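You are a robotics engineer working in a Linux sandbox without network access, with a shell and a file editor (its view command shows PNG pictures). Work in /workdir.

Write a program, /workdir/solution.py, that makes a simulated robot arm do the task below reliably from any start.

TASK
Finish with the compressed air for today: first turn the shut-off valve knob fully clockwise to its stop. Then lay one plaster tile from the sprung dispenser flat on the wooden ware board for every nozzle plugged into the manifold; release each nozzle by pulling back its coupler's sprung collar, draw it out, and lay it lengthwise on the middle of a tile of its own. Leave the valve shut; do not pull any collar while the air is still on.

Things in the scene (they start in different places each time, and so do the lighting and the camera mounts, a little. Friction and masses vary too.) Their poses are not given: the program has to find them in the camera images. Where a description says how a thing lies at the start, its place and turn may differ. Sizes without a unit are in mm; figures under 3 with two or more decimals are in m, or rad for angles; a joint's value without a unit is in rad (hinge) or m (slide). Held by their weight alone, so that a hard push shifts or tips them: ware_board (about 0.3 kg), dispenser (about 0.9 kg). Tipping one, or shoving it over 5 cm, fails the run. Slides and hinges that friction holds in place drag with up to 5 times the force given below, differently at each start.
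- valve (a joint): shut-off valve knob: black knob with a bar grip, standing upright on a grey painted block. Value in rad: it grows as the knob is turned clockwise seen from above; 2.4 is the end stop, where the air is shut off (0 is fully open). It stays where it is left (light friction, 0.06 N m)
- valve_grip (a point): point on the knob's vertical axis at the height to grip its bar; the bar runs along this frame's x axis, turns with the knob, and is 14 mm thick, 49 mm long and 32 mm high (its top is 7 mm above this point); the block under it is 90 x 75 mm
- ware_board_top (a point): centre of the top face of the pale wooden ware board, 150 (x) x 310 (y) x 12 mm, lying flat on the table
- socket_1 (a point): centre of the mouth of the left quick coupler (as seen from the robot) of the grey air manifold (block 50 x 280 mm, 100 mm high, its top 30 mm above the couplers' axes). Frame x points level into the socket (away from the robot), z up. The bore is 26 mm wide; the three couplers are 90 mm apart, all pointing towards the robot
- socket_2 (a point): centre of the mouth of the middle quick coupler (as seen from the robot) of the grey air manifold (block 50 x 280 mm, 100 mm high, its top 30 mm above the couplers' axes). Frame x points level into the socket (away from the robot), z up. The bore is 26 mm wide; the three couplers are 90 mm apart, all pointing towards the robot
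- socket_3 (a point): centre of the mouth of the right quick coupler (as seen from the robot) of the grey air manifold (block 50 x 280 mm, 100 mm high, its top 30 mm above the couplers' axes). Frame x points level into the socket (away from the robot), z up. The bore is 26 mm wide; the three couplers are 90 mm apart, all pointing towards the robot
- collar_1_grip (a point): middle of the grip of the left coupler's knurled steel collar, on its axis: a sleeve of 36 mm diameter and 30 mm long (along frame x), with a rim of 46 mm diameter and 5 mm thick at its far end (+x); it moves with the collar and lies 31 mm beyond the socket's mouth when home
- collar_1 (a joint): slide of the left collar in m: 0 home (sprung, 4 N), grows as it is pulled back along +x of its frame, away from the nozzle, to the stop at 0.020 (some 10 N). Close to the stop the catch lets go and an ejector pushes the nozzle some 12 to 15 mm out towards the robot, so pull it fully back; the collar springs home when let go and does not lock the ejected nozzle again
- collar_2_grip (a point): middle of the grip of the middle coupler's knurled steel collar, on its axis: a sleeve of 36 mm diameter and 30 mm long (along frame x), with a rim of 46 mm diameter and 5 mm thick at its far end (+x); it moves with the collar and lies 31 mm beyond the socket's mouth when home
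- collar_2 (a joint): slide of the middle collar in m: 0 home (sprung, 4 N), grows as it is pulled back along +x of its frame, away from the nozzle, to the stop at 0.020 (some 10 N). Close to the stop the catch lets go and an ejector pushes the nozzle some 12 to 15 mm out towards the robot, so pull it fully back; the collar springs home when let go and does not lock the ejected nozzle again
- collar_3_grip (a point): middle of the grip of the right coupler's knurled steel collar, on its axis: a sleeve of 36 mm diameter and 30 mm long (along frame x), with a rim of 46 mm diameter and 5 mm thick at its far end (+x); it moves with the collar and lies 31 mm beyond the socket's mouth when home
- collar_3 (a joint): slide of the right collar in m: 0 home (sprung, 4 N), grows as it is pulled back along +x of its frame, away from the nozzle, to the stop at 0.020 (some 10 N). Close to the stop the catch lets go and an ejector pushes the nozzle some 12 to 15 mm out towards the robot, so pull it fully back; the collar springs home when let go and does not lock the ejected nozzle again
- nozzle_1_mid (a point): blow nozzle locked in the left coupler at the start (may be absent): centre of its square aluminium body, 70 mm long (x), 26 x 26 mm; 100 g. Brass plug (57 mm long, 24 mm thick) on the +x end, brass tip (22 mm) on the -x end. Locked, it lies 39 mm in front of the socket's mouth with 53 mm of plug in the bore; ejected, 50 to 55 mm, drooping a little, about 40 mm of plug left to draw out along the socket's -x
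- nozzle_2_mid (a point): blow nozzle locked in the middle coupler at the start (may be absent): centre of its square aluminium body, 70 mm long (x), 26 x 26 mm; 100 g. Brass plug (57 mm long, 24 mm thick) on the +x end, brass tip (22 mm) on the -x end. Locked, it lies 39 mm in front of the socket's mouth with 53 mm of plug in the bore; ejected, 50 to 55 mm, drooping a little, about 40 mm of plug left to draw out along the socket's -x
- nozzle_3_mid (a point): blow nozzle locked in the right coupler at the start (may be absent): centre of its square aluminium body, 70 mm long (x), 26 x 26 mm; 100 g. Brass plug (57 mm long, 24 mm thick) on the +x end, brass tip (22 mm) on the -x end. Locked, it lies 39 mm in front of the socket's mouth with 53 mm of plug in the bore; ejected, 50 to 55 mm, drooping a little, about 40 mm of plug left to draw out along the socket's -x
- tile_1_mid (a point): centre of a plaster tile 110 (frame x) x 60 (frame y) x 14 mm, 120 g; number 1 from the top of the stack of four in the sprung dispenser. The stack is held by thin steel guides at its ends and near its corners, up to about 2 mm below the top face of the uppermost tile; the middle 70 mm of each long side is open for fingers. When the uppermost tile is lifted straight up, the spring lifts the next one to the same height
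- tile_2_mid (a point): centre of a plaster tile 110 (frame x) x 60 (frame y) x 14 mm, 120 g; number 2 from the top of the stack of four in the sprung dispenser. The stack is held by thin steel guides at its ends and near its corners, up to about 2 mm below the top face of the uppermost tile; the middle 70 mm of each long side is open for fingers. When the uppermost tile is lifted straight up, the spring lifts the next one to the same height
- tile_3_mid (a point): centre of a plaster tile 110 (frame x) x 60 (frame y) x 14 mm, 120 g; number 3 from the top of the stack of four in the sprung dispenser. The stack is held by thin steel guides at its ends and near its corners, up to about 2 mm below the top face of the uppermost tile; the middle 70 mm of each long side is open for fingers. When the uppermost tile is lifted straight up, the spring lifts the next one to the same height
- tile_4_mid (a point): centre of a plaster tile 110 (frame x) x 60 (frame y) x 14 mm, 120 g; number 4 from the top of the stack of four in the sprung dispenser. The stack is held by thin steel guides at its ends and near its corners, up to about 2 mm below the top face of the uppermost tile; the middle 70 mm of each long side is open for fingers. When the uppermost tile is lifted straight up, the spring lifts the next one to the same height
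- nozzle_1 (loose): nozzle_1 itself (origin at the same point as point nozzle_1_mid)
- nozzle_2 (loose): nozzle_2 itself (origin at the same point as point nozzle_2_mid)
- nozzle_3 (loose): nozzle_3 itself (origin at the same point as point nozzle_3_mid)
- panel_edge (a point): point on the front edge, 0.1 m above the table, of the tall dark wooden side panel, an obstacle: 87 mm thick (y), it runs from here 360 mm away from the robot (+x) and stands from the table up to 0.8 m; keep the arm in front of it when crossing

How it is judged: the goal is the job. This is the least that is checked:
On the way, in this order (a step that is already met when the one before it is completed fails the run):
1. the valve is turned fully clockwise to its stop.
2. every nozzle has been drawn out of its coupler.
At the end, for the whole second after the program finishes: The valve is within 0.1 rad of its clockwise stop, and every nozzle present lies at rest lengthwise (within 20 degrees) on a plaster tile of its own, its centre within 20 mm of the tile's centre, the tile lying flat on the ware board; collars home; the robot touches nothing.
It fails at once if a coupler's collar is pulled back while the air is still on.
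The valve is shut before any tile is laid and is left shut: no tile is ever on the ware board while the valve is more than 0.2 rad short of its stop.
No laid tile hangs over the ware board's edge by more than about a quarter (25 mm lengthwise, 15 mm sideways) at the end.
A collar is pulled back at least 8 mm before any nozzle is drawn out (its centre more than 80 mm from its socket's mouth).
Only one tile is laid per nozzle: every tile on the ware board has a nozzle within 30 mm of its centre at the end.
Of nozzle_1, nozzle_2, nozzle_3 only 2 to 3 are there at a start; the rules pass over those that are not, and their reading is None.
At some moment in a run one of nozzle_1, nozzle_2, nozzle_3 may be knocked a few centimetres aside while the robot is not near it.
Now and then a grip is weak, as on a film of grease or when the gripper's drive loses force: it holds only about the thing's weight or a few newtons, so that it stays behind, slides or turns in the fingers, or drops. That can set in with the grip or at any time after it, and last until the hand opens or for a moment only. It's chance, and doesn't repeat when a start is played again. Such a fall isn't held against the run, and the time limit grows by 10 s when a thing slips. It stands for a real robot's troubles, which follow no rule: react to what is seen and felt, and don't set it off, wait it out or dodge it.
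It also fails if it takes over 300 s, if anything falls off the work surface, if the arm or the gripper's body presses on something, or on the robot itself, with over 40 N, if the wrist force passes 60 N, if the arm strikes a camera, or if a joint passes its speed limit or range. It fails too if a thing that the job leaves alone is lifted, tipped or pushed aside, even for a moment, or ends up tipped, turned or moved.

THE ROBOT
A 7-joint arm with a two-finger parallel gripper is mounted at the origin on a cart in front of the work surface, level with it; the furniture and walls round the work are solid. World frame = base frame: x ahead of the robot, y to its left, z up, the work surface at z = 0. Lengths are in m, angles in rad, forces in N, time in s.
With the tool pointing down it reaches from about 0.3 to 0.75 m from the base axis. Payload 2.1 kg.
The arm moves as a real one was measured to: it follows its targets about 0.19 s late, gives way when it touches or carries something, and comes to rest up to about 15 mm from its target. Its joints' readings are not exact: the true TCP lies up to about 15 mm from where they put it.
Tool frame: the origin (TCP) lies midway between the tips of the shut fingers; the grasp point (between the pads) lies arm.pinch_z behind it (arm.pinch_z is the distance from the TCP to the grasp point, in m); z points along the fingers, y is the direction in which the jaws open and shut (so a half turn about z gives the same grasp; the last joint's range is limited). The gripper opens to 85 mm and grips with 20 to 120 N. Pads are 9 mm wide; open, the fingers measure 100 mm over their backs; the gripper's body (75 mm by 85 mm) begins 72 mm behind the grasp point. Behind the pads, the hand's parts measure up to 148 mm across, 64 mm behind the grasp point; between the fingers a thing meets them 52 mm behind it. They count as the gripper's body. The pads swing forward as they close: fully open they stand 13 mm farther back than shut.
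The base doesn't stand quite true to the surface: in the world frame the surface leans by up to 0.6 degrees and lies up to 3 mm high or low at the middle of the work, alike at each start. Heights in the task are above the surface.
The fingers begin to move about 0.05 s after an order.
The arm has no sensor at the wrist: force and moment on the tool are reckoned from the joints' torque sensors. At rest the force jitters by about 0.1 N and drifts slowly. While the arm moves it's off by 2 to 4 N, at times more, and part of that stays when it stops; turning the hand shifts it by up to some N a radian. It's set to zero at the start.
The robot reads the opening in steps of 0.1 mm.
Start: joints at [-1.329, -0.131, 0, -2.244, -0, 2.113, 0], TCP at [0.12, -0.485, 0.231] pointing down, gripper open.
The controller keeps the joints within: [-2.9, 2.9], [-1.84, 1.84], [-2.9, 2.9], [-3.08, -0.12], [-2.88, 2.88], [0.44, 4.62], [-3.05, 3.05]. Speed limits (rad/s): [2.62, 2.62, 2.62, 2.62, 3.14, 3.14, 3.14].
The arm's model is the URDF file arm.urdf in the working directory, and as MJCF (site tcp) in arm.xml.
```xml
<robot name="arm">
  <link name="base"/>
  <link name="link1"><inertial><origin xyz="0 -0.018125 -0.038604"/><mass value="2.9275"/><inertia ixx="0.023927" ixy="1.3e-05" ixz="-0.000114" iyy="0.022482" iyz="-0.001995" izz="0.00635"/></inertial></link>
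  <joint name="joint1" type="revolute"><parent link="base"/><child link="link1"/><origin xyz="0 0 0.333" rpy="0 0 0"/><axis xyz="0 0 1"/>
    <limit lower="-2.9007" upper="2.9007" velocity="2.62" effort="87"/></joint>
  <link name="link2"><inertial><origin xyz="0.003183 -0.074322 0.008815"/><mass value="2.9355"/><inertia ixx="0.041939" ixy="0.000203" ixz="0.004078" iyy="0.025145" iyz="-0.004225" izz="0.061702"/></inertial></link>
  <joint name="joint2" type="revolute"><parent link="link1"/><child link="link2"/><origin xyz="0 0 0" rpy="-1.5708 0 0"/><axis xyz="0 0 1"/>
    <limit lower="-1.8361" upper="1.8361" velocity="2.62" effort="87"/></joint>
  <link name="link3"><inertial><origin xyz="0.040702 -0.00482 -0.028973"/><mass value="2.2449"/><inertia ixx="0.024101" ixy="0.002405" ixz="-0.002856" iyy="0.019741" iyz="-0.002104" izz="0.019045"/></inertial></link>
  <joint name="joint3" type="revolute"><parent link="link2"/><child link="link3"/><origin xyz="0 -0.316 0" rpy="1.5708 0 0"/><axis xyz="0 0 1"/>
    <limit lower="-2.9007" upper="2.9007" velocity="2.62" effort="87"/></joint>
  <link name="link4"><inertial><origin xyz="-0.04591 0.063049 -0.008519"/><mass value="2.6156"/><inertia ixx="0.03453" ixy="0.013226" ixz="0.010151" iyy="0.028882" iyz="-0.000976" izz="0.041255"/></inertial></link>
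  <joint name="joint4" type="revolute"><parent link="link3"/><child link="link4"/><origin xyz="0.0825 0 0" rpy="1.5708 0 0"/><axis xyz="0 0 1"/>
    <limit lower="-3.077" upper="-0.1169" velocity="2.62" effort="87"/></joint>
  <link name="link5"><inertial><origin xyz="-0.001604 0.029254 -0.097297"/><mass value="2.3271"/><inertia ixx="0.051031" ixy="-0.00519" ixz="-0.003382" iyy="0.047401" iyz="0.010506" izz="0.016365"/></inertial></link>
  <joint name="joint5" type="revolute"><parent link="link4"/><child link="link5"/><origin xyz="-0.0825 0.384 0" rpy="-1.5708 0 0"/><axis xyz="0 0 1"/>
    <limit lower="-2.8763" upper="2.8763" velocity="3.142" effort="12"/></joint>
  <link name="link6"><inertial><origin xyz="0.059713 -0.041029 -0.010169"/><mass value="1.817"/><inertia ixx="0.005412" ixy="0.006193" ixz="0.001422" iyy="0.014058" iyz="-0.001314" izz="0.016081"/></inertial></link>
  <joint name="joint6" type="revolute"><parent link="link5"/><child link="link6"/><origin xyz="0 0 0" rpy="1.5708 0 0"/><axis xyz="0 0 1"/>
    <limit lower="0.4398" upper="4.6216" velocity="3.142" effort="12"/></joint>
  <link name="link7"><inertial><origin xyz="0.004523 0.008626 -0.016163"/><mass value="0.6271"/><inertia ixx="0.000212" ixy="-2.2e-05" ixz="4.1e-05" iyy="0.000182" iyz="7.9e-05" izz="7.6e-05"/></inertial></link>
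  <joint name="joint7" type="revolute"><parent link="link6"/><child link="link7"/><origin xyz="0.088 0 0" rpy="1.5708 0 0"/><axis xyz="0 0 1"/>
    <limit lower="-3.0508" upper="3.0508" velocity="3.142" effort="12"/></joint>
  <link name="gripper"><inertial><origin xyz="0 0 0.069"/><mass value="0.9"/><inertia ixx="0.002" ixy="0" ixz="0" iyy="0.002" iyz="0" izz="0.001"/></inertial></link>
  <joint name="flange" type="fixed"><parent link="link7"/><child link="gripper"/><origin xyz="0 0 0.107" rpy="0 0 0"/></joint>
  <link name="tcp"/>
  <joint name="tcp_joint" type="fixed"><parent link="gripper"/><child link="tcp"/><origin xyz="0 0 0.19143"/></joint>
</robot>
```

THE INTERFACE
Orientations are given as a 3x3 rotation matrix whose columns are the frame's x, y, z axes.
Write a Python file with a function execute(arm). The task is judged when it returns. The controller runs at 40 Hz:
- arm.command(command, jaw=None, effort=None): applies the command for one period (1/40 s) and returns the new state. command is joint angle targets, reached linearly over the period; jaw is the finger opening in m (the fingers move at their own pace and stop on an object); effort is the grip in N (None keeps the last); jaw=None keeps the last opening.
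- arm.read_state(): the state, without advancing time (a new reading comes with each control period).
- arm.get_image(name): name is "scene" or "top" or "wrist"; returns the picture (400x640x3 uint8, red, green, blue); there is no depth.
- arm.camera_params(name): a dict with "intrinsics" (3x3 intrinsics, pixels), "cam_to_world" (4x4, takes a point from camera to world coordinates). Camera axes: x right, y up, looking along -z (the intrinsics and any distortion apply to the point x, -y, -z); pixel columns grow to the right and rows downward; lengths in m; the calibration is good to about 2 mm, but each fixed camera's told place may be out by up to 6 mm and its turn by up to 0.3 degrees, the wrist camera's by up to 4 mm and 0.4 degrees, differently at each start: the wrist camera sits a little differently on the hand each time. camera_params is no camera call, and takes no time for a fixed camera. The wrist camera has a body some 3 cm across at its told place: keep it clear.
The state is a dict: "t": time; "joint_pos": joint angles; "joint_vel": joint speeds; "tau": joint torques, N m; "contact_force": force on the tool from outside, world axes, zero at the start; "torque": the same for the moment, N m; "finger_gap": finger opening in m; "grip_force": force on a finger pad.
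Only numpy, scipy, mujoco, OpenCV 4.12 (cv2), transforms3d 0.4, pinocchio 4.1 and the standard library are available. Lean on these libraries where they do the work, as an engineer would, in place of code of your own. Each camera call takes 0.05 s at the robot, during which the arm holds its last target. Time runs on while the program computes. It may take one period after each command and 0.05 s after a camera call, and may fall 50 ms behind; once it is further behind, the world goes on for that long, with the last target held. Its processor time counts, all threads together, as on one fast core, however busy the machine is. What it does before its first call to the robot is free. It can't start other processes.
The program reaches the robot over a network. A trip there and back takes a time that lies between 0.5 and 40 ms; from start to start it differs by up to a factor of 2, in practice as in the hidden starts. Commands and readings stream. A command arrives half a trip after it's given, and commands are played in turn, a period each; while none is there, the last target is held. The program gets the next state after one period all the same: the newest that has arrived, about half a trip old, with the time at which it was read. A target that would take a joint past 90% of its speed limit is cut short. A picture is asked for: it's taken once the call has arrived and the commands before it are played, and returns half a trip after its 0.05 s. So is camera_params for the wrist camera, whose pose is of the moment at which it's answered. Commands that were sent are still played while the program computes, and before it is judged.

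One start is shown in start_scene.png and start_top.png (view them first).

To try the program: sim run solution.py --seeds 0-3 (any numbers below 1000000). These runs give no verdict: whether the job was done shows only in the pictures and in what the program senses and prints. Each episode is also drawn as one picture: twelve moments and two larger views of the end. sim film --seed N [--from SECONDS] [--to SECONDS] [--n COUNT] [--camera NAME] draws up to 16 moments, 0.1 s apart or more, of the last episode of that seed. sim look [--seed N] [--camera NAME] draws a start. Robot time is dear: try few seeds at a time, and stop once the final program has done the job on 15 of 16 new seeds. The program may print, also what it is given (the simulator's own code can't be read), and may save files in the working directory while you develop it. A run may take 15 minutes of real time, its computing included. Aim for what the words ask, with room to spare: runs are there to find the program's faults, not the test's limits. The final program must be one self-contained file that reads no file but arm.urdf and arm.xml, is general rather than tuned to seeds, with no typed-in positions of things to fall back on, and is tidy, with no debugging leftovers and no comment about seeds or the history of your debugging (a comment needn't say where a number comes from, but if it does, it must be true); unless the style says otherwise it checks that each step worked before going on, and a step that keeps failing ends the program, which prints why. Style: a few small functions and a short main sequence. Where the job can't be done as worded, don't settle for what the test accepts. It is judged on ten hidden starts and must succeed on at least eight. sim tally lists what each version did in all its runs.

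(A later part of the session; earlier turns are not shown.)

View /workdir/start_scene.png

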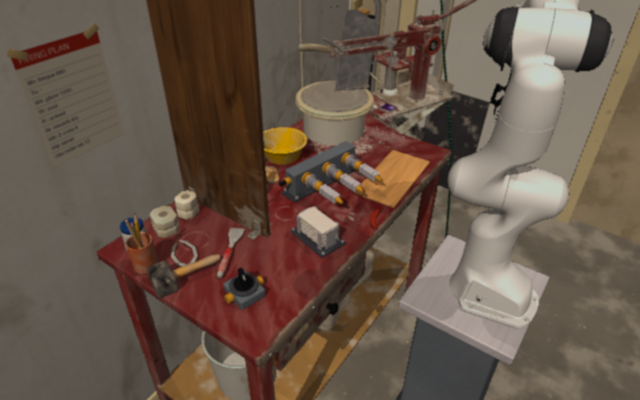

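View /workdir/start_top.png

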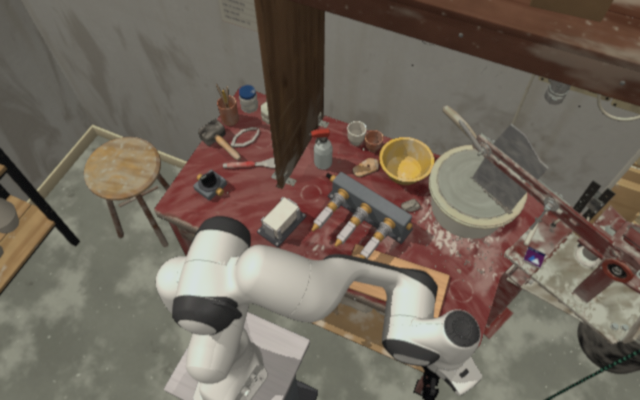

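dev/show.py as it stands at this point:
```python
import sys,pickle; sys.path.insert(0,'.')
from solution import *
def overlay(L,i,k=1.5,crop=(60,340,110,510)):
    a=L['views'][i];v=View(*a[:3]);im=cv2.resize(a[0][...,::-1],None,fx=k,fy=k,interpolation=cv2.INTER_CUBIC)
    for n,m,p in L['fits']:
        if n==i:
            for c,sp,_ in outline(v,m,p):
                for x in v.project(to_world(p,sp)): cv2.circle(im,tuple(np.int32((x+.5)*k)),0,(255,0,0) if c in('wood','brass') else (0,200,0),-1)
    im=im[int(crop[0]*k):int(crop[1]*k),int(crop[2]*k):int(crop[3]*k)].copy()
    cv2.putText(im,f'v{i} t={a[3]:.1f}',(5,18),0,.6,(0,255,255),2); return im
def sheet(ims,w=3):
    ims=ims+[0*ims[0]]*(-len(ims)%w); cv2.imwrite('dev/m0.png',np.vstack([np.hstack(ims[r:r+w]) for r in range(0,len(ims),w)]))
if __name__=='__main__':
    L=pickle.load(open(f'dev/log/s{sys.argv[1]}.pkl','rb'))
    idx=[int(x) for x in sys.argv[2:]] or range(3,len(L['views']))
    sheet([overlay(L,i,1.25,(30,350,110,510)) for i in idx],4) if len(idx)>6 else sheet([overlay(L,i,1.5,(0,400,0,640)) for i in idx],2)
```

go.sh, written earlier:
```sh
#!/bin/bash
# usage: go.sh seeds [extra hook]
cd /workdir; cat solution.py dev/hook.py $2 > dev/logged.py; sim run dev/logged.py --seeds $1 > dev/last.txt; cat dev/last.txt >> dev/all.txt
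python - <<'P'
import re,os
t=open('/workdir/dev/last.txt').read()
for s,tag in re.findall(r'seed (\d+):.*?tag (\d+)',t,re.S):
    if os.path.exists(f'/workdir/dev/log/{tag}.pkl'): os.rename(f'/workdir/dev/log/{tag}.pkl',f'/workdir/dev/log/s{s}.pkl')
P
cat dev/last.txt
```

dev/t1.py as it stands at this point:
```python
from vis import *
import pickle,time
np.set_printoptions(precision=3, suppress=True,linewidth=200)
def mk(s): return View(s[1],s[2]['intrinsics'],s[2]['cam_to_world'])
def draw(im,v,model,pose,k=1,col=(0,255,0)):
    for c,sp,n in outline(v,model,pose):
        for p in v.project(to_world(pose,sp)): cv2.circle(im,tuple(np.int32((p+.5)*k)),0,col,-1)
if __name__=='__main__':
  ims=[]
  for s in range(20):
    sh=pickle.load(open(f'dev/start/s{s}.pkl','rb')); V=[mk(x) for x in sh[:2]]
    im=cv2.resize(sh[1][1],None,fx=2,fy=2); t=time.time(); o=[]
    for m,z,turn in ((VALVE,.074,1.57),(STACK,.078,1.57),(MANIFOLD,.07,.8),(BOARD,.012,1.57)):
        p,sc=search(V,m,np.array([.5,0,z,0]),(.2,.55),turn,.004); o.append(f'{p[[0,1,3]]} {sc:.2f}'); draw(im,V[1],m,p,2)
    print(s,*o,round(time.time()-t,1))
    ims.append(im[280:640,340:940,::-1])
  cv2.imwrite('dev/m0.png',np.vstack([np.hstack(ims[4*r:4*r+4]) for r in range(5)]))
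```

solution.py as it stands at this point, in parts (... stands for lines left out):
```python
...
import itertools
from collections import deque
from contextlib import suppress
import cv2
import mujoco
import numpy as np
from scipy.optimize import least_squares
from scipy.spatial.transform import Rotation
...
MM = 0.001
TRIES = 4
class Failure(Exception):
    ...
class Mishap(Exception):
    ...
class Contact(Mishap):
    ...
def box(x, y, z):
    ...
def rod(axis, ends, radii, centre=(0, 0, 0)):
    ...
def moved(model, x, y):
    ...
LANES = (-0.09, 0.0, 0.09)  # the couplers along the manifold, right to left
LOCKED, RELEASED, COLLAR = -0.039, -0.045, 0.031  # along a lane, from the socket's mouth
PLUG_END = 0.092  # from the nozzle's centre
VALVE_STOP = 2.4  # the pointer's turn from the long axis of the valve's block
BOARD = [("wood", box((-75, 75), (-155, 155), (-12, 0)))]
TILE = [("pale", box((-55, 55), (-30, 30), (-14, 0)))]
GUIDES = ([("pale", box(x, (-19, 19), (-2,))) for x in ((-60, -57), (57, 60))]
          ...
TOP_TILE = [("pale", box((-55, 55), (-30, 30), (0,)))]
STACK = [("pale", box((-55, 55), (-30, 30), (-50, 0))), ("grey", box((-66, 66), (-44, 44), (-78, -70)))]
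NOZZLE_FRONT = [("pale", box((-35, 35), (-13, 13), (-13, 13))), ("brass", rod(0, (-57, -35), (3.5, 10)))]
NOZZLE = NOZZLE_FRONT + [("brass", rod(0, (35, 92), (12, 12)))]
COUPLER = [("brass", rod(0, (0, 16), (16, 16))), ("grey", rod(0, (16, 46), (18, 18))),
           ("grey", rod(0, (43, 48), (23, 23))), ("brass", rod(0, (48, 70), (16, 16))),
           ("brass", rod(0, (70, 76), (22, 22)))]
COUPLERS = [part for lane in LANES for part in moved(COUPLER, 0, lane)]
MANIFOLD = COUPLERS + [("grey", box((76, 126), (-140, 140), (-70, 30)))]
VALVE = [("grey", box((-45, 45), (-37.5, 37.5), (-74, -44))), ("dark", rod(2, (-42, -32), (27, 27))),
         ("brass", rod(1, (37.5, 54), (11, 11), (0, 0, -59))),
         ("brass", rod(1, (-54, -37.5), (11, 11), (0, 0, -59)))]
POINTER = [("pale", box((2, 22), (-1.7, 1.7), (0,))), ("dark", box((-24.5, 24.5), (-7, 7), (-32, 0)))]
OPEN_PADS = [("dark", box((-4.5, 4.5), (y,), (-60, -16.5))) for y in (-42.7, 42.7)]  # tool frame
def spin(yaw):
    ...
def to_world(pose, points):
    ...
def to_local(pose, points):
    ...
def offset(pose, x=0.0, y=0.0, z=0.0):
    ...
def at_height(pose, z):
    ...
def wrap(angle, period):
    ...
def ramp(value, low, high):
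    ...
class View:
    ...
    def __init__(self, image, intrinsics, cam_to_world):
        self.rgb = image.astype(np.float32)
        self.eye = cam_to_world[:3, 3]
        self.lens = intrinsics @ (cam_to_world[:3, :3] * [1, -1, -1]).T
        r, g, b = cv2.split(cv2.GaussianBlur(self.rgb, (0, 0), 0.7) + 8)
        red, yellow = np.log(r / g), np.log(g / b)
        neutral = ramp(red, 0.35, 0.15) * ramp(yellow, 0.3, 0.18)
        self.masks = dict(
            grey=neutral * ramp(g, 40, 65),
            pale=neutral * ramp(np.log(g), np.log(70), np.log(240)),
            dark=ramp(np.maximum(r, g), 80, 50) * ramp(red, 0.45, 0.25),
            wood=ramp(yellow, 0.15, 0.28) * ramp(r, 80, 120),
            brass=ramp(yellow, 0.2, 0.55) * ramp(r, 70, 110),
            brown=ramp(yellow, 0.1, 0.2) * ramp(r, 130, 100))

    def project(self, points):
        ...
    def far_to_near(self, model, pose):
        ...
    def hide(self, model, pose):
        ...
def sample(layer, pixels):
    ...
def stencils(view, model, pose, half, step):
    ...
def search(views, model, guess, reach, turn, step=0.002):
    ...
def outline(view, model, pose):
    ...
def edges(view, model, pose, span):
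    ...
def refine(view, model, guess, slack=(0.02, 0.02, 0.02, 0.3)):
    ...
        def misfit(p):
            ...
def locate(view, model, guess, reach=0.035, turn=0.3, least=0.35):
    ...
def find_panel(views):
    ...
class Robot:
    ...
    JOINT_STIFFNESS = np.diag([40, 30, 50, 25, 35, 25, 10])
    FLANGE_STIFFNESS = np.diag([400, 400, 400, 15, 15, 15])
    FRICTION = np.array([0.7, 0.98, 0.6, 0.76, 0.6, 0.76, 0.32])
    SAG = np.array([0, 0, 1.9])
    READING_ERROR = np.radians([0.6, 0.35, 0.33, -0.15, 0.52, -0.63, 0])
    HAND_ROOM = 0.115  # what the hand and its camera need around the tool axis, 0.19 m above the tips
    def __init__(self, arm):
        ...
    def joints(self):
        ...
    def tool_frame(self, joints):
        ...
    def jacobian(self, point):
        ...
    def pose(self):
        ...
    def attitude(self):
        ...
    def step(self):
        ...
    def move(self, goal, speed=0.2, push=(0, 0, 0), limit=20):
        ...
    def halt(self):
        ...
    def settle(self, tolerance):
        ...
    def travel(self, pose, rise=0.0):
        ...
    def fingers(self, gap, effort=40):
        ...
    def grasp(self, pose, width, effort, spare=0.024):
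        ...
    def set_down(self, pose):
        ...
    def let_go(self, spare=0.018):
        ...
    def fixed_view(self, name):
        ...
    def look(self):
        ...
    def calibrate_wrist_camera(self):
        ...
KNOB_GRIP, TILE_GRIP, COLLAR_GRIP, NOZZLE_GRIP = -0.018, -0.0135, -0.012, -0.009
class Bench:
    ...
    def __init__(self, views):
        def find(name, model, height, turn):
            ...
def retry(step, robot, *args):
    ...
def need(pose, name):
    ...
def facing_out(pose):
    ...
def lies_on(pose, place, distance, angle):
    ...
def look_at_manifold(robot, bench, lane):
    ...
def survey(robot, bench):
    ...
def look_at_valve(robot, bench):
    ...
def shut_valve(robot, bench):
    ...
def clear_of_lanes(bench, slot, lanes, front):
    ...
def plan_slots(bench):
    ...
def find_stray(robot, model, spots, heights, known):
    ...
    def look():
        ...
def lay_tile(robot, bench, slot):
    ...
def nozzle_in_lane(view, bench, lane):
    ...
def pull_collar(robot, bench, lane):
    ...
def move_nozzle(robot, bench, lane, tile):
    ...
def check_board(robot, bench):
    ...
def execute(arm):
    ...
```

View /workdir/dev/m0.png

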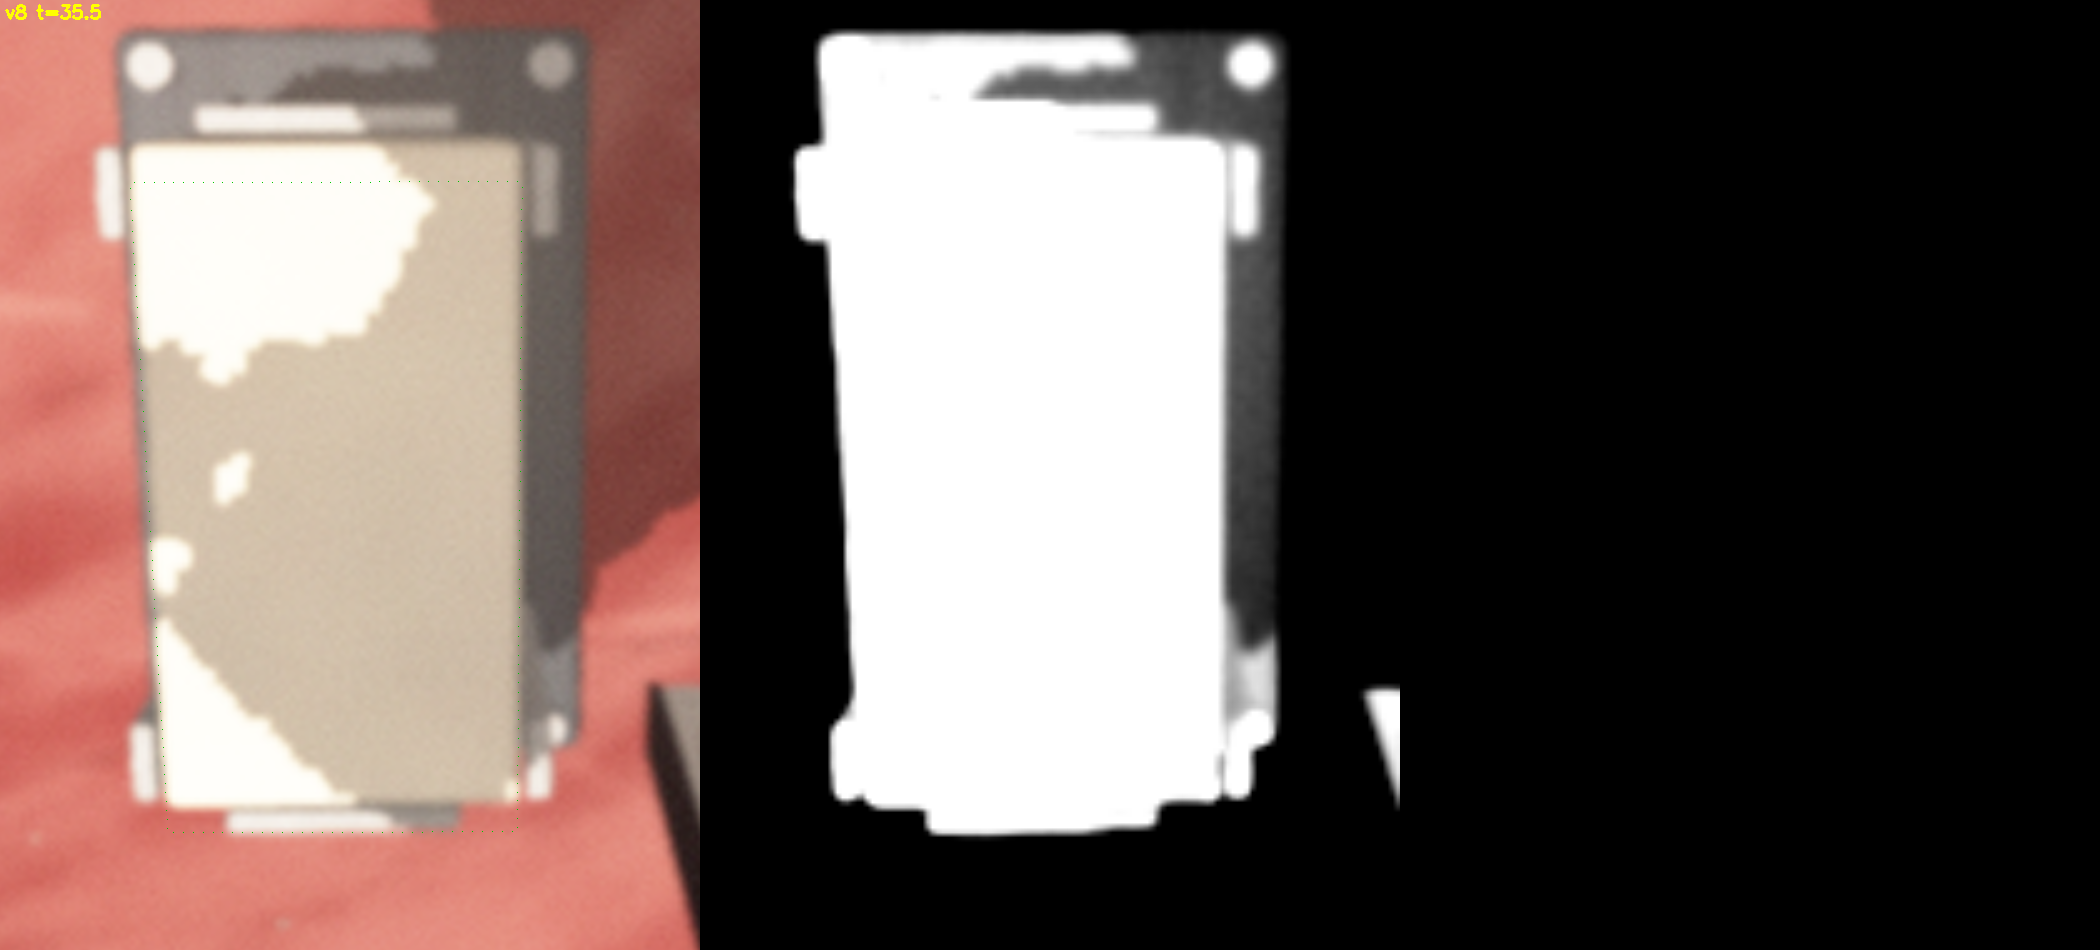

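```bash
cd /workdir; sed -i 's/pale=neutral \* ramp(np.log(g), np.log(70), np.log(240)),/pale=neutral * ramp(np.log(g \/ 70), 0, 1.2),/' solution.py
cat > dev/t3.py <<'E'
from show import *
np.set_printoptions(precision=3, suppress=True,linewidth=200)
for s in range(20):
    sh=pickle.load(open(f'dev/start/s{s}.pkl','rb')); V=[View(x[1],x[2]['intrinsics'],x[2]['cam_to_world']) for x in sh[:2]]
    o=[]
    for m,z,turn in ((VALVE,.074,1.57),(STACK,.078,1.57),(MANIFOLD,.07,.8),(BOARD,.012,1.57)):
        V=[View(x[1],x[2]['intrinsics'],x[2]['cam_to_world']) for x in sh[:2]]
        p,sc=search(V,m,np.array([.5,0,z,0]),(.2,.55),turn,.004)
        for v in V: v.hide(m,p)
        p2,s2=search(V,m,np.array([.5,0,z,0]),(.2,.55),turn,.004)
        o.append(f'{p[[0,1,3]]} {sc:.2f}/{s2:.2f}')
    print(s,*o)
E
python dev/t3.py && time dev/go.sh 1-2 && python dev/show.py 1
```

View /workdir/dev/m0.png

```text
0 [0.4   0.36  0.462] 0.50/0.18 [ 0.456  0.172 -0.092] 0.40/0.20 [ 0.48  -0.068  0.2  ] 0.47/0.11 [ 0.46  -0.416  0.092] 0.60/0.17
1 [ 0.44   0.324 -0.369] 0.56/0.20 [0.448 0.164 0.185] 0.41/0.20 [ 0.524 -0.052  0.   ] 0.58/0.15 [ 0.44  -0.332  0.092] 0.58/0.15
2 [0.436 0.432 0.092] 0.54/0.19 [ 0.44   0.252 -0.092] 0.39/0.20 [ 0.54  -0.068  0.   ] 0.48/0.12 [ 0.476 -0.372  0.092] 0.59/0.16
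3 [ 0.484  0.304 -0.185] 0.60/0.18 [ 0.444  0.096 -0.369] 0.51/0.21 [ 0.504 -0.096 -0.1  ] 0.54/0.15 [ 0.564 -0.432  0.   ] 0.78/0.12
4 [0.484 0.412 0.092] 0.57/0.21 [0.452 0.12  0.   ] 0.50/0.18 [ 0.596 -0.116 -0.4  ] 0.51/0.12 [ 0.464 -0.356  0.092] 0.62/0.15
5 [ 0.412  0.188 -0.092] 0.55/0.18 [ 0.444  0.34  -0.092] 0.43/0.19 [ 0.496 -0.048 -0.5  ] 0.49/0.15 [ 0.572 -0.44   0.   ] 0.66/0.13
6 [ 0.516  0.14  -0.092] 0.51/0.18 [0.464 0.38  0.462] 0.36/0.20 [ 0.524 -0.02  -0.2  ] 0.51/0.15 [ 0.456 -0.344 -0.092] 0.57/0.12
7 [0.524 0.26  0.646] 0.55/0.20 [ 0.472  0.12  -0.277] 0.51/0.22 [ 0.508 -0.132 -0.1  ] 0.51/0.12 [ 0.444 -0.288  0.092] 0.50/0.15
8 [ 0.444  0.08  -0.369] 0.55/0.22 [ 0.456  0.36  -0.092] 0.41/0.21 [ 0.468 -0.076  0.   ] 0.56/0.12 [ 0.496 -0.44  -0.092] 0.58/0.16
9 [0.492 0.24  0.739] 0.58/0.22 [ 0.484  0.404 -0.277] 0.39/0.20 [ 0.54 -0.06  0.1 ] 0.52/0.14 [ 0.492 -0.28   0.   ] 0.60/0.14
10 [ 0.464  0.416 -0.092] 0.50/0.25 [0.468 0.272 0.369] 0.42/0.24 [ 0.484 -0.084  0.2  ] 0.63/0.13 [ 0.468 -0.408  0.092] 0.66/0.16
11 [ 0.48   0.12  -0.369] 0.59/0.19 [ 0.496  0.252 -0.277] 0.35/0.19 [ 0.476 -0.08   0.   ] 0.53/0.12 [ 0.492 -0.424  0.   ] 0.71/0.12
12 [ 0.46   0.408 -0.092] 0.48/0.19 [ 0.468  0.228 -0.185] 0.41/0.19 [ 0.528 -0.088 -0.2  ] 0.52/0.13 [ 0.54  -0.444  0.   ] 0.81/0.12
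13 [ 0.492  0.272 -0.369] 0.51/0.19 [0.508 0.076 0.   ] 0.45/0.20 [ 0.532 -0.108 -0.1  ] 0.50/0.14 [ 0.448 -0.364  0.   ] 0.60/0.12
14 [ 0.436  0.4   -0.092] 0.51/0.23 [0.472 0.248 0.739] 0.41/0.23 [ 0.496 -0.048  0.   ] 0.60/0.14 [ 0.444 -0.44   0.   ] 0.66/0.14
15 [0.48  0.152 0.   ] 0.50/0.22 [0.432 0.4   0.462] 0.34/0.20 [ 0.508 -0.076 -0.1  ] 0.56/0.11 [ 0.496 -0.42   0.   ] 0.76/0.14
16 [0.408 0.328 0.   ] 0.59/0.21 [0.452 0.204 0.554] 0.42/0.21 [ 0.484  0.    -0.3  ] 0.57/0.12 [ 0.508 -0.404  0.   ] 0.77/0.15
17 [ 0.452  0.176 -0.277] 0.59/0.20 [ 0.448  0.312 -0.277] 0.37/0.21 [ 0.536 -0.048  0.   ] 0.52/0.12 [ 0.472 -0.32   0.   ] 0.63/0.15
18 [0.416 0.188 0.185] 0.53/0.20 [0.444 0.38  0.462] 0.39/0.20 [ 0.492 -0.016 -0.3  ] 0.61/0.15 [ 0.556 -0.432  0.092] 0.82/0.15
19 [ 0.508  0.2   -0.092] 0.54/0.19 [ 0.456  0.36  -0.185] 0.35/0.20 [ 0.476 -0.064 -0.2  ] 0.56/0.12 [ 0.52  -0.436  0.   ] 0.79/0.13
seed 1: stopped at 48.96 s: the program stopped with an error, or used up its computing time (48.96 s, 2.15 s of it while the program computed)
  peaks (forces smoothed over 0.04 s; joint_speed as a share of its limit): {'wrist_N': 9.62, 'joint_speed': 0.55}
  printed:
    Traceback (most recent call last):
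      File "/workdir/dev/logged.py", line 693, in execute
        _pk.dump(_L,open(f'dev/log/{tag}.pkl','wb'))
        ~~~~~~~~^^^^^^^^^^^^^^^^^^^^^^^^^^^^^^^^^^^^
    _pickle.PicklingError: Can't pickle <class '__main__.Robot'>: attribute lookup Robot on __main__ failed
    tag 23437
    mount [-1.3543 -1.6551  2.6523]
    rough [0.5953 0.169 ] [ 0.44    0.324   0.074  -0.3696] [0.448  0.164  0.078  0.1848] [ 0.524 -0.052  0.07   0.   ] [ 0.44   -0.332   0.012   0.0924]
       3.0 v3 BOARD [ 0.4419 -0.3389  0.0129  0.1008] d [ 1.9 -6.9  0.9  8.4] score 0.91 
       5.1 v4 COUPLERS [ 0.5284 -0.0536  0.0707 -0.0142] d [  4.4  -1.6   0.7 -14.2] score 0.61 
       5.1 v4 NOZZLE_FRONT [ 0.4517 -0.1713  0.0723 -0.1882] d [ -15.5  -28.5    1.6 -173.9] score 0.10 NONE
       5.1 v4 NOZZLE_FRONT [ 0.4885 -0.0533  0.0599 -0.0299] d [ 20.1  -0.5 -10.8 -15.6] score 0.76 
       5.1 v4 NOZZLE_FRONT [ 0.4899  0.0391  0.0605 -0.0139] d [ 20.2   1.9 -10.2   0.3] score 0.62 
    plugged [0.0, 0.09] slots [np.float64(-0.0), np.float64(0.095)]
       8.5 v5 VALVE [ 0.4394  0.3331  0.0641 -0.2833] d [-0.6  9.1 -9.9 86.2] score 0.73 
       8.5 valve reading 2.177586372030468 short -1.422249007415548
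      13.6   fingers (0.0, 100) 10.4 err [-1.7 -1.4 -0.  -1.9] z 0.0461 F [-3.6  3.6  1.1]
      18.0   halt [0.4327 0.3328 0.046  0.3721]
      18.4   fingers (0.040449,) 40.5 err [-0.2 -0.2 -0.8  0.4] z 0.0452 F [1.  3.6 1.1]
      20.8 v6 VALVE [ 0.4395  0.3328  0.0639 -0.2797] d [ 0.1 -0.2 -0.2  3.6] score 0.73 
      20.8 valve reading 0.6828257883352071 short 0.2209555644797323
    shut valve: the pointer is 0.22 rad from its stop
      21.2   fingers (0.085,) 85.0 err [-0.1  0.4 -0.7  1.3] z 0.1400 F [1.3 1.8 1.1]
      22.6 v7 VALVE [ 0.4394  0.3329  0.0642 -0.2794] d [-0.2  0.1  0.3  0.4] score 0.72 
      22.6 valve reading 0.5394570823948489 short 0.07722118953818846
      26.2   fingers (0.0, 100) 10.6 err [-1.7  2.3  0.3  1.6] z 0.0465 F [-1.8  6.9  0.4]
      26.9   halt [0.4378 0.3353 0.0465 0.4152]
      27.4   fingers (0.040577999999999996,) 40.6 err [-0.1 -0.4 -0.7 -1.3] z 0.0458 F [ 0.7  3.5 -0. ]
      29.8 v8 VALVE [ 0.4394  0.3329  0.0642 -0.2789] d [ 0.  -0.  -0.   0.5] score 0.72 
      29.8 valve reading 0.715595536489377 short 0.25287808648766497
    shut valve: the pointer is 0.25 rad from its stop
      30.2   fingers (0.085,) 85.0 err [-0.2 -0.1 -0.9  1.1] z 0.1398 F [ 1.3  3.6 -0.1]
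      31.6 v9 VALVE [ 0.4394  0.3329  0.0642 -0.2772] d [0.  0.1 0.  1.7] score 0.72 
      31.6 valve reading 0.5540151361346158 short 0.08958621390090826
      35.2   fingers (0.0, 100) 10.7 err [-1.7  2.3  0.3  0.6] z 0.0465 F [-1.7  6.8  1.9]
      36.0   halt [0.4379 0.3354 0.0465 0.4103]
      36.4   fingers (0.040577999999999996,) 40.6 err [-0.2 -0.4 -0.6  0.6] z 0.0459 F [-0.2  4.7  0.1]
      38.8 v10 VALVE [ 0.4396  0.3328  0.064  -0.2758] d [ 0.2 -0.1 -0.2  1.4] score 0.73 
      38.8 valve reading 0.6750035793988861 short 0.2091723078208947
    shut valve: the pointer is 0.21 rad from its stop
      39.3   fingers (0.085,) 85.0 err [-0.2 -0.  -0.9  1.2] z 0.1398 F [1.6 4.2 0.4]
      40.7 v11 VALVE [ 0.4393  0.333   0.0643 -0.281 ] d [-0.2  0.1  0.4 -5.3] score 0.72 
      40.7 valve reading 0.541245405590393 short 0.08068646020199743
      44.3   fingers (0.0, 100) 10.6 err [-1.7  2.3  0.3  0.4] z 0.0466 F [-0.8  6.3  0.2]
      45.0   halt [0.4379 0.3354 0.0467 0.4167]
      45.4   fingers (0.040577999999999996,) 40.6 err [-0.1 -0.3 -0.7 -1.4] z 0.0460 F [0.7 4.  0.6]
      47.8 v12 VALVE [ 0.4395  0.3328  0.064  -0.2784] d [ 0.2 -0.2 -0.4  2.6] score 0.73 
      47.8 valve reading 0.6856303753945684 short 0.22245602422114885
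    shut valve: the pointer is 0.22 rad from its stop
      48.3   fingers (0.085,) 85.0 err [-0.2  0.  -0.9  0.8] z 0.1398 F [2.5 3.8 0.8]
    Stopped: 'shut valve' failed 4 times
      49.0 end
seed 2: stopped at 133.69 s: the program stopped with an error, or used up its computing time (133.69 s, 3.72 s of it while the program computed)
  peaks (forces smoothed over 0.04 s; joint_speed as a share of its limit): {'wrist_N': 20.25, 'joint_speed': 0.57}
  printed:
    Traceback (most recent call last):
      File "/workdir/dev/logged.py", line 693, in execute
        _pk.dump(_L,open(f'dev/log/{tag}.pkl','wb'))
        ~~~~~~~~^^^^^^^^^^^^^^^^^^^^^^^^^^^^^^^^^^^^
    _pickle.PicklingError: Can't pickle <class '__main__.Robot'>: attribute lookup Robot on __main__ failed
    tag 90145
    mount [-2.6273  1.3722  1.1497]
    rough [0.5992 0.1614] [0.436  0.432  0.074  0.0924] [ 0.44    0.252   0.078  -0.0924] [ 0.54  -0.068  0.07   0.   ] [ 0.476  -0.372   0.012   0.0924]
       2.9 v3 BOARD [ 0.4776 -0.3699  0.0134  0.1142] d [ 1.6  2.1  1.4 21.8] score 0.95 
       5.1 v4 COUPLERS [ 0.5414 -0.0691  0.0705  0.027 ] d [ 1.4 -1.1  0.5 27. ] score 0.59 
       5.1 v4 NOZZLE_FRONT [ 0.5038 -0.1623  0.0623  0.0315] d [19.9 -1.7 -8.1  4.5] score 0.72 
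       5.1 v4 NOZZLE_FRONT [ 0.4613 -0.0483  0.0776  0.3155] d [-20.1  22.4   7.2 288.5] score 0.05 NONE
       5.1 v4 NOZZLE_FRONT [0.4989 0.0219 0.0626 0.0264] d [19.9  2.6 -7.8 -0.6] score 0.79 
    plugged [-0.09, 0.09] slots [np.float64(0.015), np.float64(0.11)]
       9.1 v5 VALVE [ 0.4336  0.4483  0.0606 -0.0142] d [  -2.4   16.3  -13.4 -106.6] score 0.77 
       9.1 valve reading 2.437309034274725 short -1.431716786272081
      14.4   fingers (0.0, 100) 10.6 err [-1.7 -2.4  2.3 -1.8] z 0.0449 F [-4.1 -3.3  4.4]
      18.9   halt [0.4254 0.4455 0.045  0.6271]
      19.3   fingers (0.040707,) 40.8 err [ 0.3  0.1 -0.3  1. ] z 0.0447 F [-0.9  1.5 -0.4]
      21.9 v6 VALVE [ 0.4338  0.4475  0.0595 -0.0146] d [ 0.3 -0.8 -1.1 -0.5] score 0.76 
      21.9 valve reading 0.7701794546511839 short 0.04322691783465338
      23.8 v7 ? [ 0.4348  0.2559  0.0748 -0.027 ] d [-5.2  3.9 -3.2 65.4] score 0.75 
      26.5   fingers (0.0, 50) 57.0 err [ 0.1 -0.4 -0.4 -0.1] z 0.0593 F [-0.4 -0.4  0.1]
      34.0   halt [ 0.4687 -0.3567  0.0166  0.1141]
      34.3   fingers (0.075018,) 75.1 err [ 0.1 -0.2 -0.1 -0.2] z 0.0166 F [ 0.4  0.3 -0.2]
      35.9 v8 TILE [ 0.4701 -0.3564  0.0253  0.1131] d [ 2.1 -0.5 -2.1 -1.1] score 0.93 
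      39.1 v9 ? [ 0.4347  0.2559  0.0745 -0.0275] d [-0.3  0.1  1.3 -0.6] score 0.76 
      41.9   fingers (0.0, 50) 57.0 err [-0.1 -0.3 -0.5  1.6] z 0.0592 F [-0.8  0.1 -0.9]
      49.2   halt [ 0.4578 -0.2622  0.0155  0.1141]
      49.6   fingers (0.075018,) 75.1 err [ 0.1 -0.  -0.2 -0. ] z 0.0153 F [-0.3  0.8 -0.5]
      51.2 v10 TILE [ 0.4595 -0.2619  0.0245  0.1122] d [ 2.4 -0.3 -2.9 -2. ] score 0.93 
      52.8 v11 COUPLERS [ 0.5427 -0.0681  0.0706  0.004 ] d [  1.3   0.9   0.1 -23. ] score 0.63 
      52.8 v11 NOZZLE_FRONT [ 0.5047 -0.16    0.063   0.021 ] d [21.7 -1.6 -7.6 17. ] score 0.87 
      55.7   fingers (0.0, 60) 32.2 err [-0.2  0.1  0.1 -0.1] z 0.0587 F [-0.5  1.3 -0.3]
      58.9   fingers (0.05025,) 50.3 err [ 0.8 -0.2 -0.6 -1.7] z 0.0579 F [-0.1  1.2 -0.7]
      60.9 v12 COUPLERS [ 0.5426 -0.0685  0.071   0.0067] d [-0.1 -0.4  0.4  2.7] score 0.63 
      60.9 v12 NOZZLE_FRONT [ 0.4897 -0.1607  0.0597  0.0184] d [  6.4  -1.8 -11.3  11.7] score 0.89 
      64.2   fingers (0.0, 60) 23.5 err [ 0.   0.  -0.2 -1.6] z 0.0590 F [-0.6 -0.5 -0.2]
      66.5 v13 NOZZLE [ 0.4322 -0.1586  0.0667 -0.0016] d [ 0.9  0.6 -1.5 -8.3] score 0.44 
      72.3   halt [ 0.4702 -0.3573  0.0355  0.1122]
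      72.6   fingers (0.041478,) 41.5 err [-0.1  0.1 -0.7 -0. ] z 0.0348 F [0.1 2.1 0.4]
      75.1 v14 TILE [ 0.4697 -0.3561  0.0263  0.1125] d [-0.3  0.4  1.  -0.6] score 0.78 
      75.1 v14 TILE [ 0.4602 -0.2558  0.0138  0.1114] d [  0.6   6.1 -10.7  -0.8] score 0.79 
      75.1 v14 NOZZLE [ 0.4737 -0.3558  0.0337  0.0989] d [  3.9   0.3  -5.6 -13.7] score 0.50 
      77.7 v15 COUPLERS [ 0.5406 -0.0692  0.07    0.027 ] d [-2.  -0.7 -1.  20.3] score 0.64 
      77.7 v15 NOZZLE_FRONT [0.4978 0.0199 0.0607 0.0207] d [19.6  0.7 -9.2 -6.4] score 0.87 
      80.5   fingers (0.0, 60) 32.2 err [-0.2  0.6 -0.1 -1.1] z 0.0579 F [ 0.7  1.3 -1.3]
      83.7   fingers (0.05025,) 50.3 err [ 0.9  0.  -0.7 -1.1] z 0.0573 F [-0.9  2.7 -0.9]
      85.8 v16 COUPLERS [ 0.5405 -0.0691  0.0699  0.028 ] d [-0.1  0.1 -0.   1. ] score 0.63 
      85.8 v16 NOZZLE_FRONT [0.4828 0.0195 0.0584 0.0206] d [  4.8   0.3 -11.5  -7.5] score 0.90 
      89.1   fingers (0.0, 60) 23.5 err [ 0.3 -0.3 -0.  -1.8] z 0.0579 F [-0.9  0.7  0.7]
      91.3 v17 NOZZLE [0.4277 0.0167 0.0627 0.0259] d [ 1.4 -0.8 -4.2 -2.1] score 0.45 
      96.2   halt [ 0.4593 -0.2564  0.0348  0.1104]
      96.5   fingers (0.041478,) 41.5 err [ 0.2 -0.1  0.3  0. ] z 0.0351 F [-0.1 -0.1 -0. ]
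      99.2 v18 TILE [ 0.4694 -0.3557  0.0271  0.1175] d [-0.4  0.3  0.9  5. ] score 0.85 
      99.2 v18 TILE [ 0.4594 -0.2538  0.0128  0.1287] d [-0.8  2.  -1.  17.3] score 0.45 
      99.2 v18 NOZZLE [ 0.4969 -0.3581  0.018   1.155 ] d [  27.6   -2.4  -22.1 1037.5] score 0.31 
      99.2 v18 NOZZLE [ 0.4647 -0.2446  0.0274  0.0248] d [   5.3    9.2    1.6 -103.9] score 0.55 
      99.2 STRAY SEARCH
     102.3 v20 NOZZLE [ 0.4365 -0.3081  0.0319  0.1366] d [ 0.1 -0.4 11.8 19.1] score 0.52 
     102.3 stray [ 0.4365 -0.3081  0.0319  0.1366]
     105.2   fingers (0.0, 60) 30.8 err [ 0.8 -0.1  0.7 -1.4] z 0.0308 F [-0.9  0.1 -0.1]
    check board: the fingers closed to 31 mm on a thing 26 mm wide
     105.6   fingers (0.048831,) 48.9 err [-0.   0.   0.1 -1.4] z 0.0303 F [-0.6  0.3  0.5]
     108.2 v21 TILE [ 0.4696 -0.3558  0.0268  0.1125] d [ 0.3 -0.1 -0.3 -5. ] score 0.88 
     108.2 v21 TILE [ 0.4595 -0.2528  0.011   0.1225] d [ 0.1  1.  -1.8 -6.2] score 0.44 
     108.2 v21 NOZZLE [ 0.5057 -0.3567  0.003   1.1996] d [  36.    -0.9  -36.8 1087. ] score 0.32 
     108.2 v21 NOZZLE [ 0.4655 -0.2439  0.0266  0.0211] d [   6.     8.9    2.6 -101.4] score 0.55 
     108.2 STRAY SEARCH
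     111.2 v23 NOZZLE [ 0.4363 -0.307   0.0321  0.1333] d [ 2.7  0.7 -7.7 20.8] score 0.52 
     111.2 stray [ 0.4363 -0.307   0.0321  0.1333]
     114.2   fingers (0.0, 60) 31.0 err [ 0.6 -0.7  1.1 -2.2] z 0.0309 F [-0.8  1.8 -0.1]
    check board: the fingers closed to 31 mm on a thing 26 mm wide
     114.6   fingers (0.04896,) 49.0 err [-0.   0.  -0.1 -2.2] z 0.0297 F [-0.3  0.8 -0.3]
     117.2 v24 TILE [ 0.4697 -0.3556  0.0266  0.1073] d [ 0.1  0.2 -0.3 -5.3] score 0.88 
     117.2 v24 TILE [ 0.4594 -0.2521  0.0098  0.118 ] d [-0.   0.7 -1.1 -4.5] score 0.44 
     117.2 v24 NOZZLE [ 0.5048 -0.3562  0.0006  1.1839] d [  35.1   -0.7  -38.9 1076.6] score 0.32 
     117.2 v24 NOZZLE [ 0.4655 -0.2436  0.0269  0.0199] d [  6.1   8.5   4.  -98.2] score 0.55 
     117.2 STRAY SEARCH
     120.2 v26 NOZZLE [ 0.4364 -0.3063  0.0324  0.1311] d [ 2.7  1.2 -7.2 23.8] score 0.52 
     120.2 stray [ 0.4364 -0.3063  0.0324  0.1311]
     123.2   fingers (0.0, 60) 31.0 err [ 0.6 -0.7  1.3 -2.3] z 0.0309 F [-0.7  0.8  1.1]
    check board: the fingers closed to 31 mm on a thing 26 mm wide
     123.6   fingers (0.04896,) 49.0 err [-0.2  0.1 -0.2 -1.9] z 0.0294 F [-0.6  0.6  2.1]
     126.2 v27 TILE [ 0.4697 -0.3555  0.0265  0.1067] d [-0.   0.  -0.1 -0.6] score 0.90 
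     126.2 v27 TILE [ 0.4595 -0.2514  0.0095  0.113 ] d [ 0.1  0.7 -0.4 -5.1] score 0.44 
     126.2 v27 NOZZLE [ 0.5071 -0.3559  0.0013  1.2121] d [  37.4   -0.4  -38.2 1105.4] score 0.33 
     126.2 v27 NOZZLE [ 0.4656 -0.2431  0.0278  0.0141] d [  6.    8.3   5.3 -98.9] score 0.55 
     126.2 STRAY SEARCH
     129.3 v29 NOZZLE [ 0.4364 -0.3057  0.0325  0.1277] d [ 2.7 -1.2 -7.  21. ] score 0.54 
     129.3 stray [ 0.4364 -0.3057  0.0325  0.1277]
     132.0   halt [ 0.4367 -0.3059  0.0307  0.1259]
    check board: the hand met something
     132.3   fingers (0.068052,) 68.1 err [-0. -0. -0. -0.] z 0.0307 F [-0.4  0.9  0. ]
    Stopped: 'check board' failed 4 times
     133.7 end
seed 1 drawn, picture: /workdir/pics/film_28_1.png
seed 2 drawn, picture: /workdir/pics/film_28_2.png
2 run

real	4m54.295s
user	0m0.077s
sys	0m0.039s
Traceback (most recent call last):
  File "/workdir/dev/show.py", line 14, in <module>
    L=pickle.load(open(f'dev/log/s{sys.argv[1]}.pkl','rb'))
ModuleNotFoundError: No module named 'program'
```

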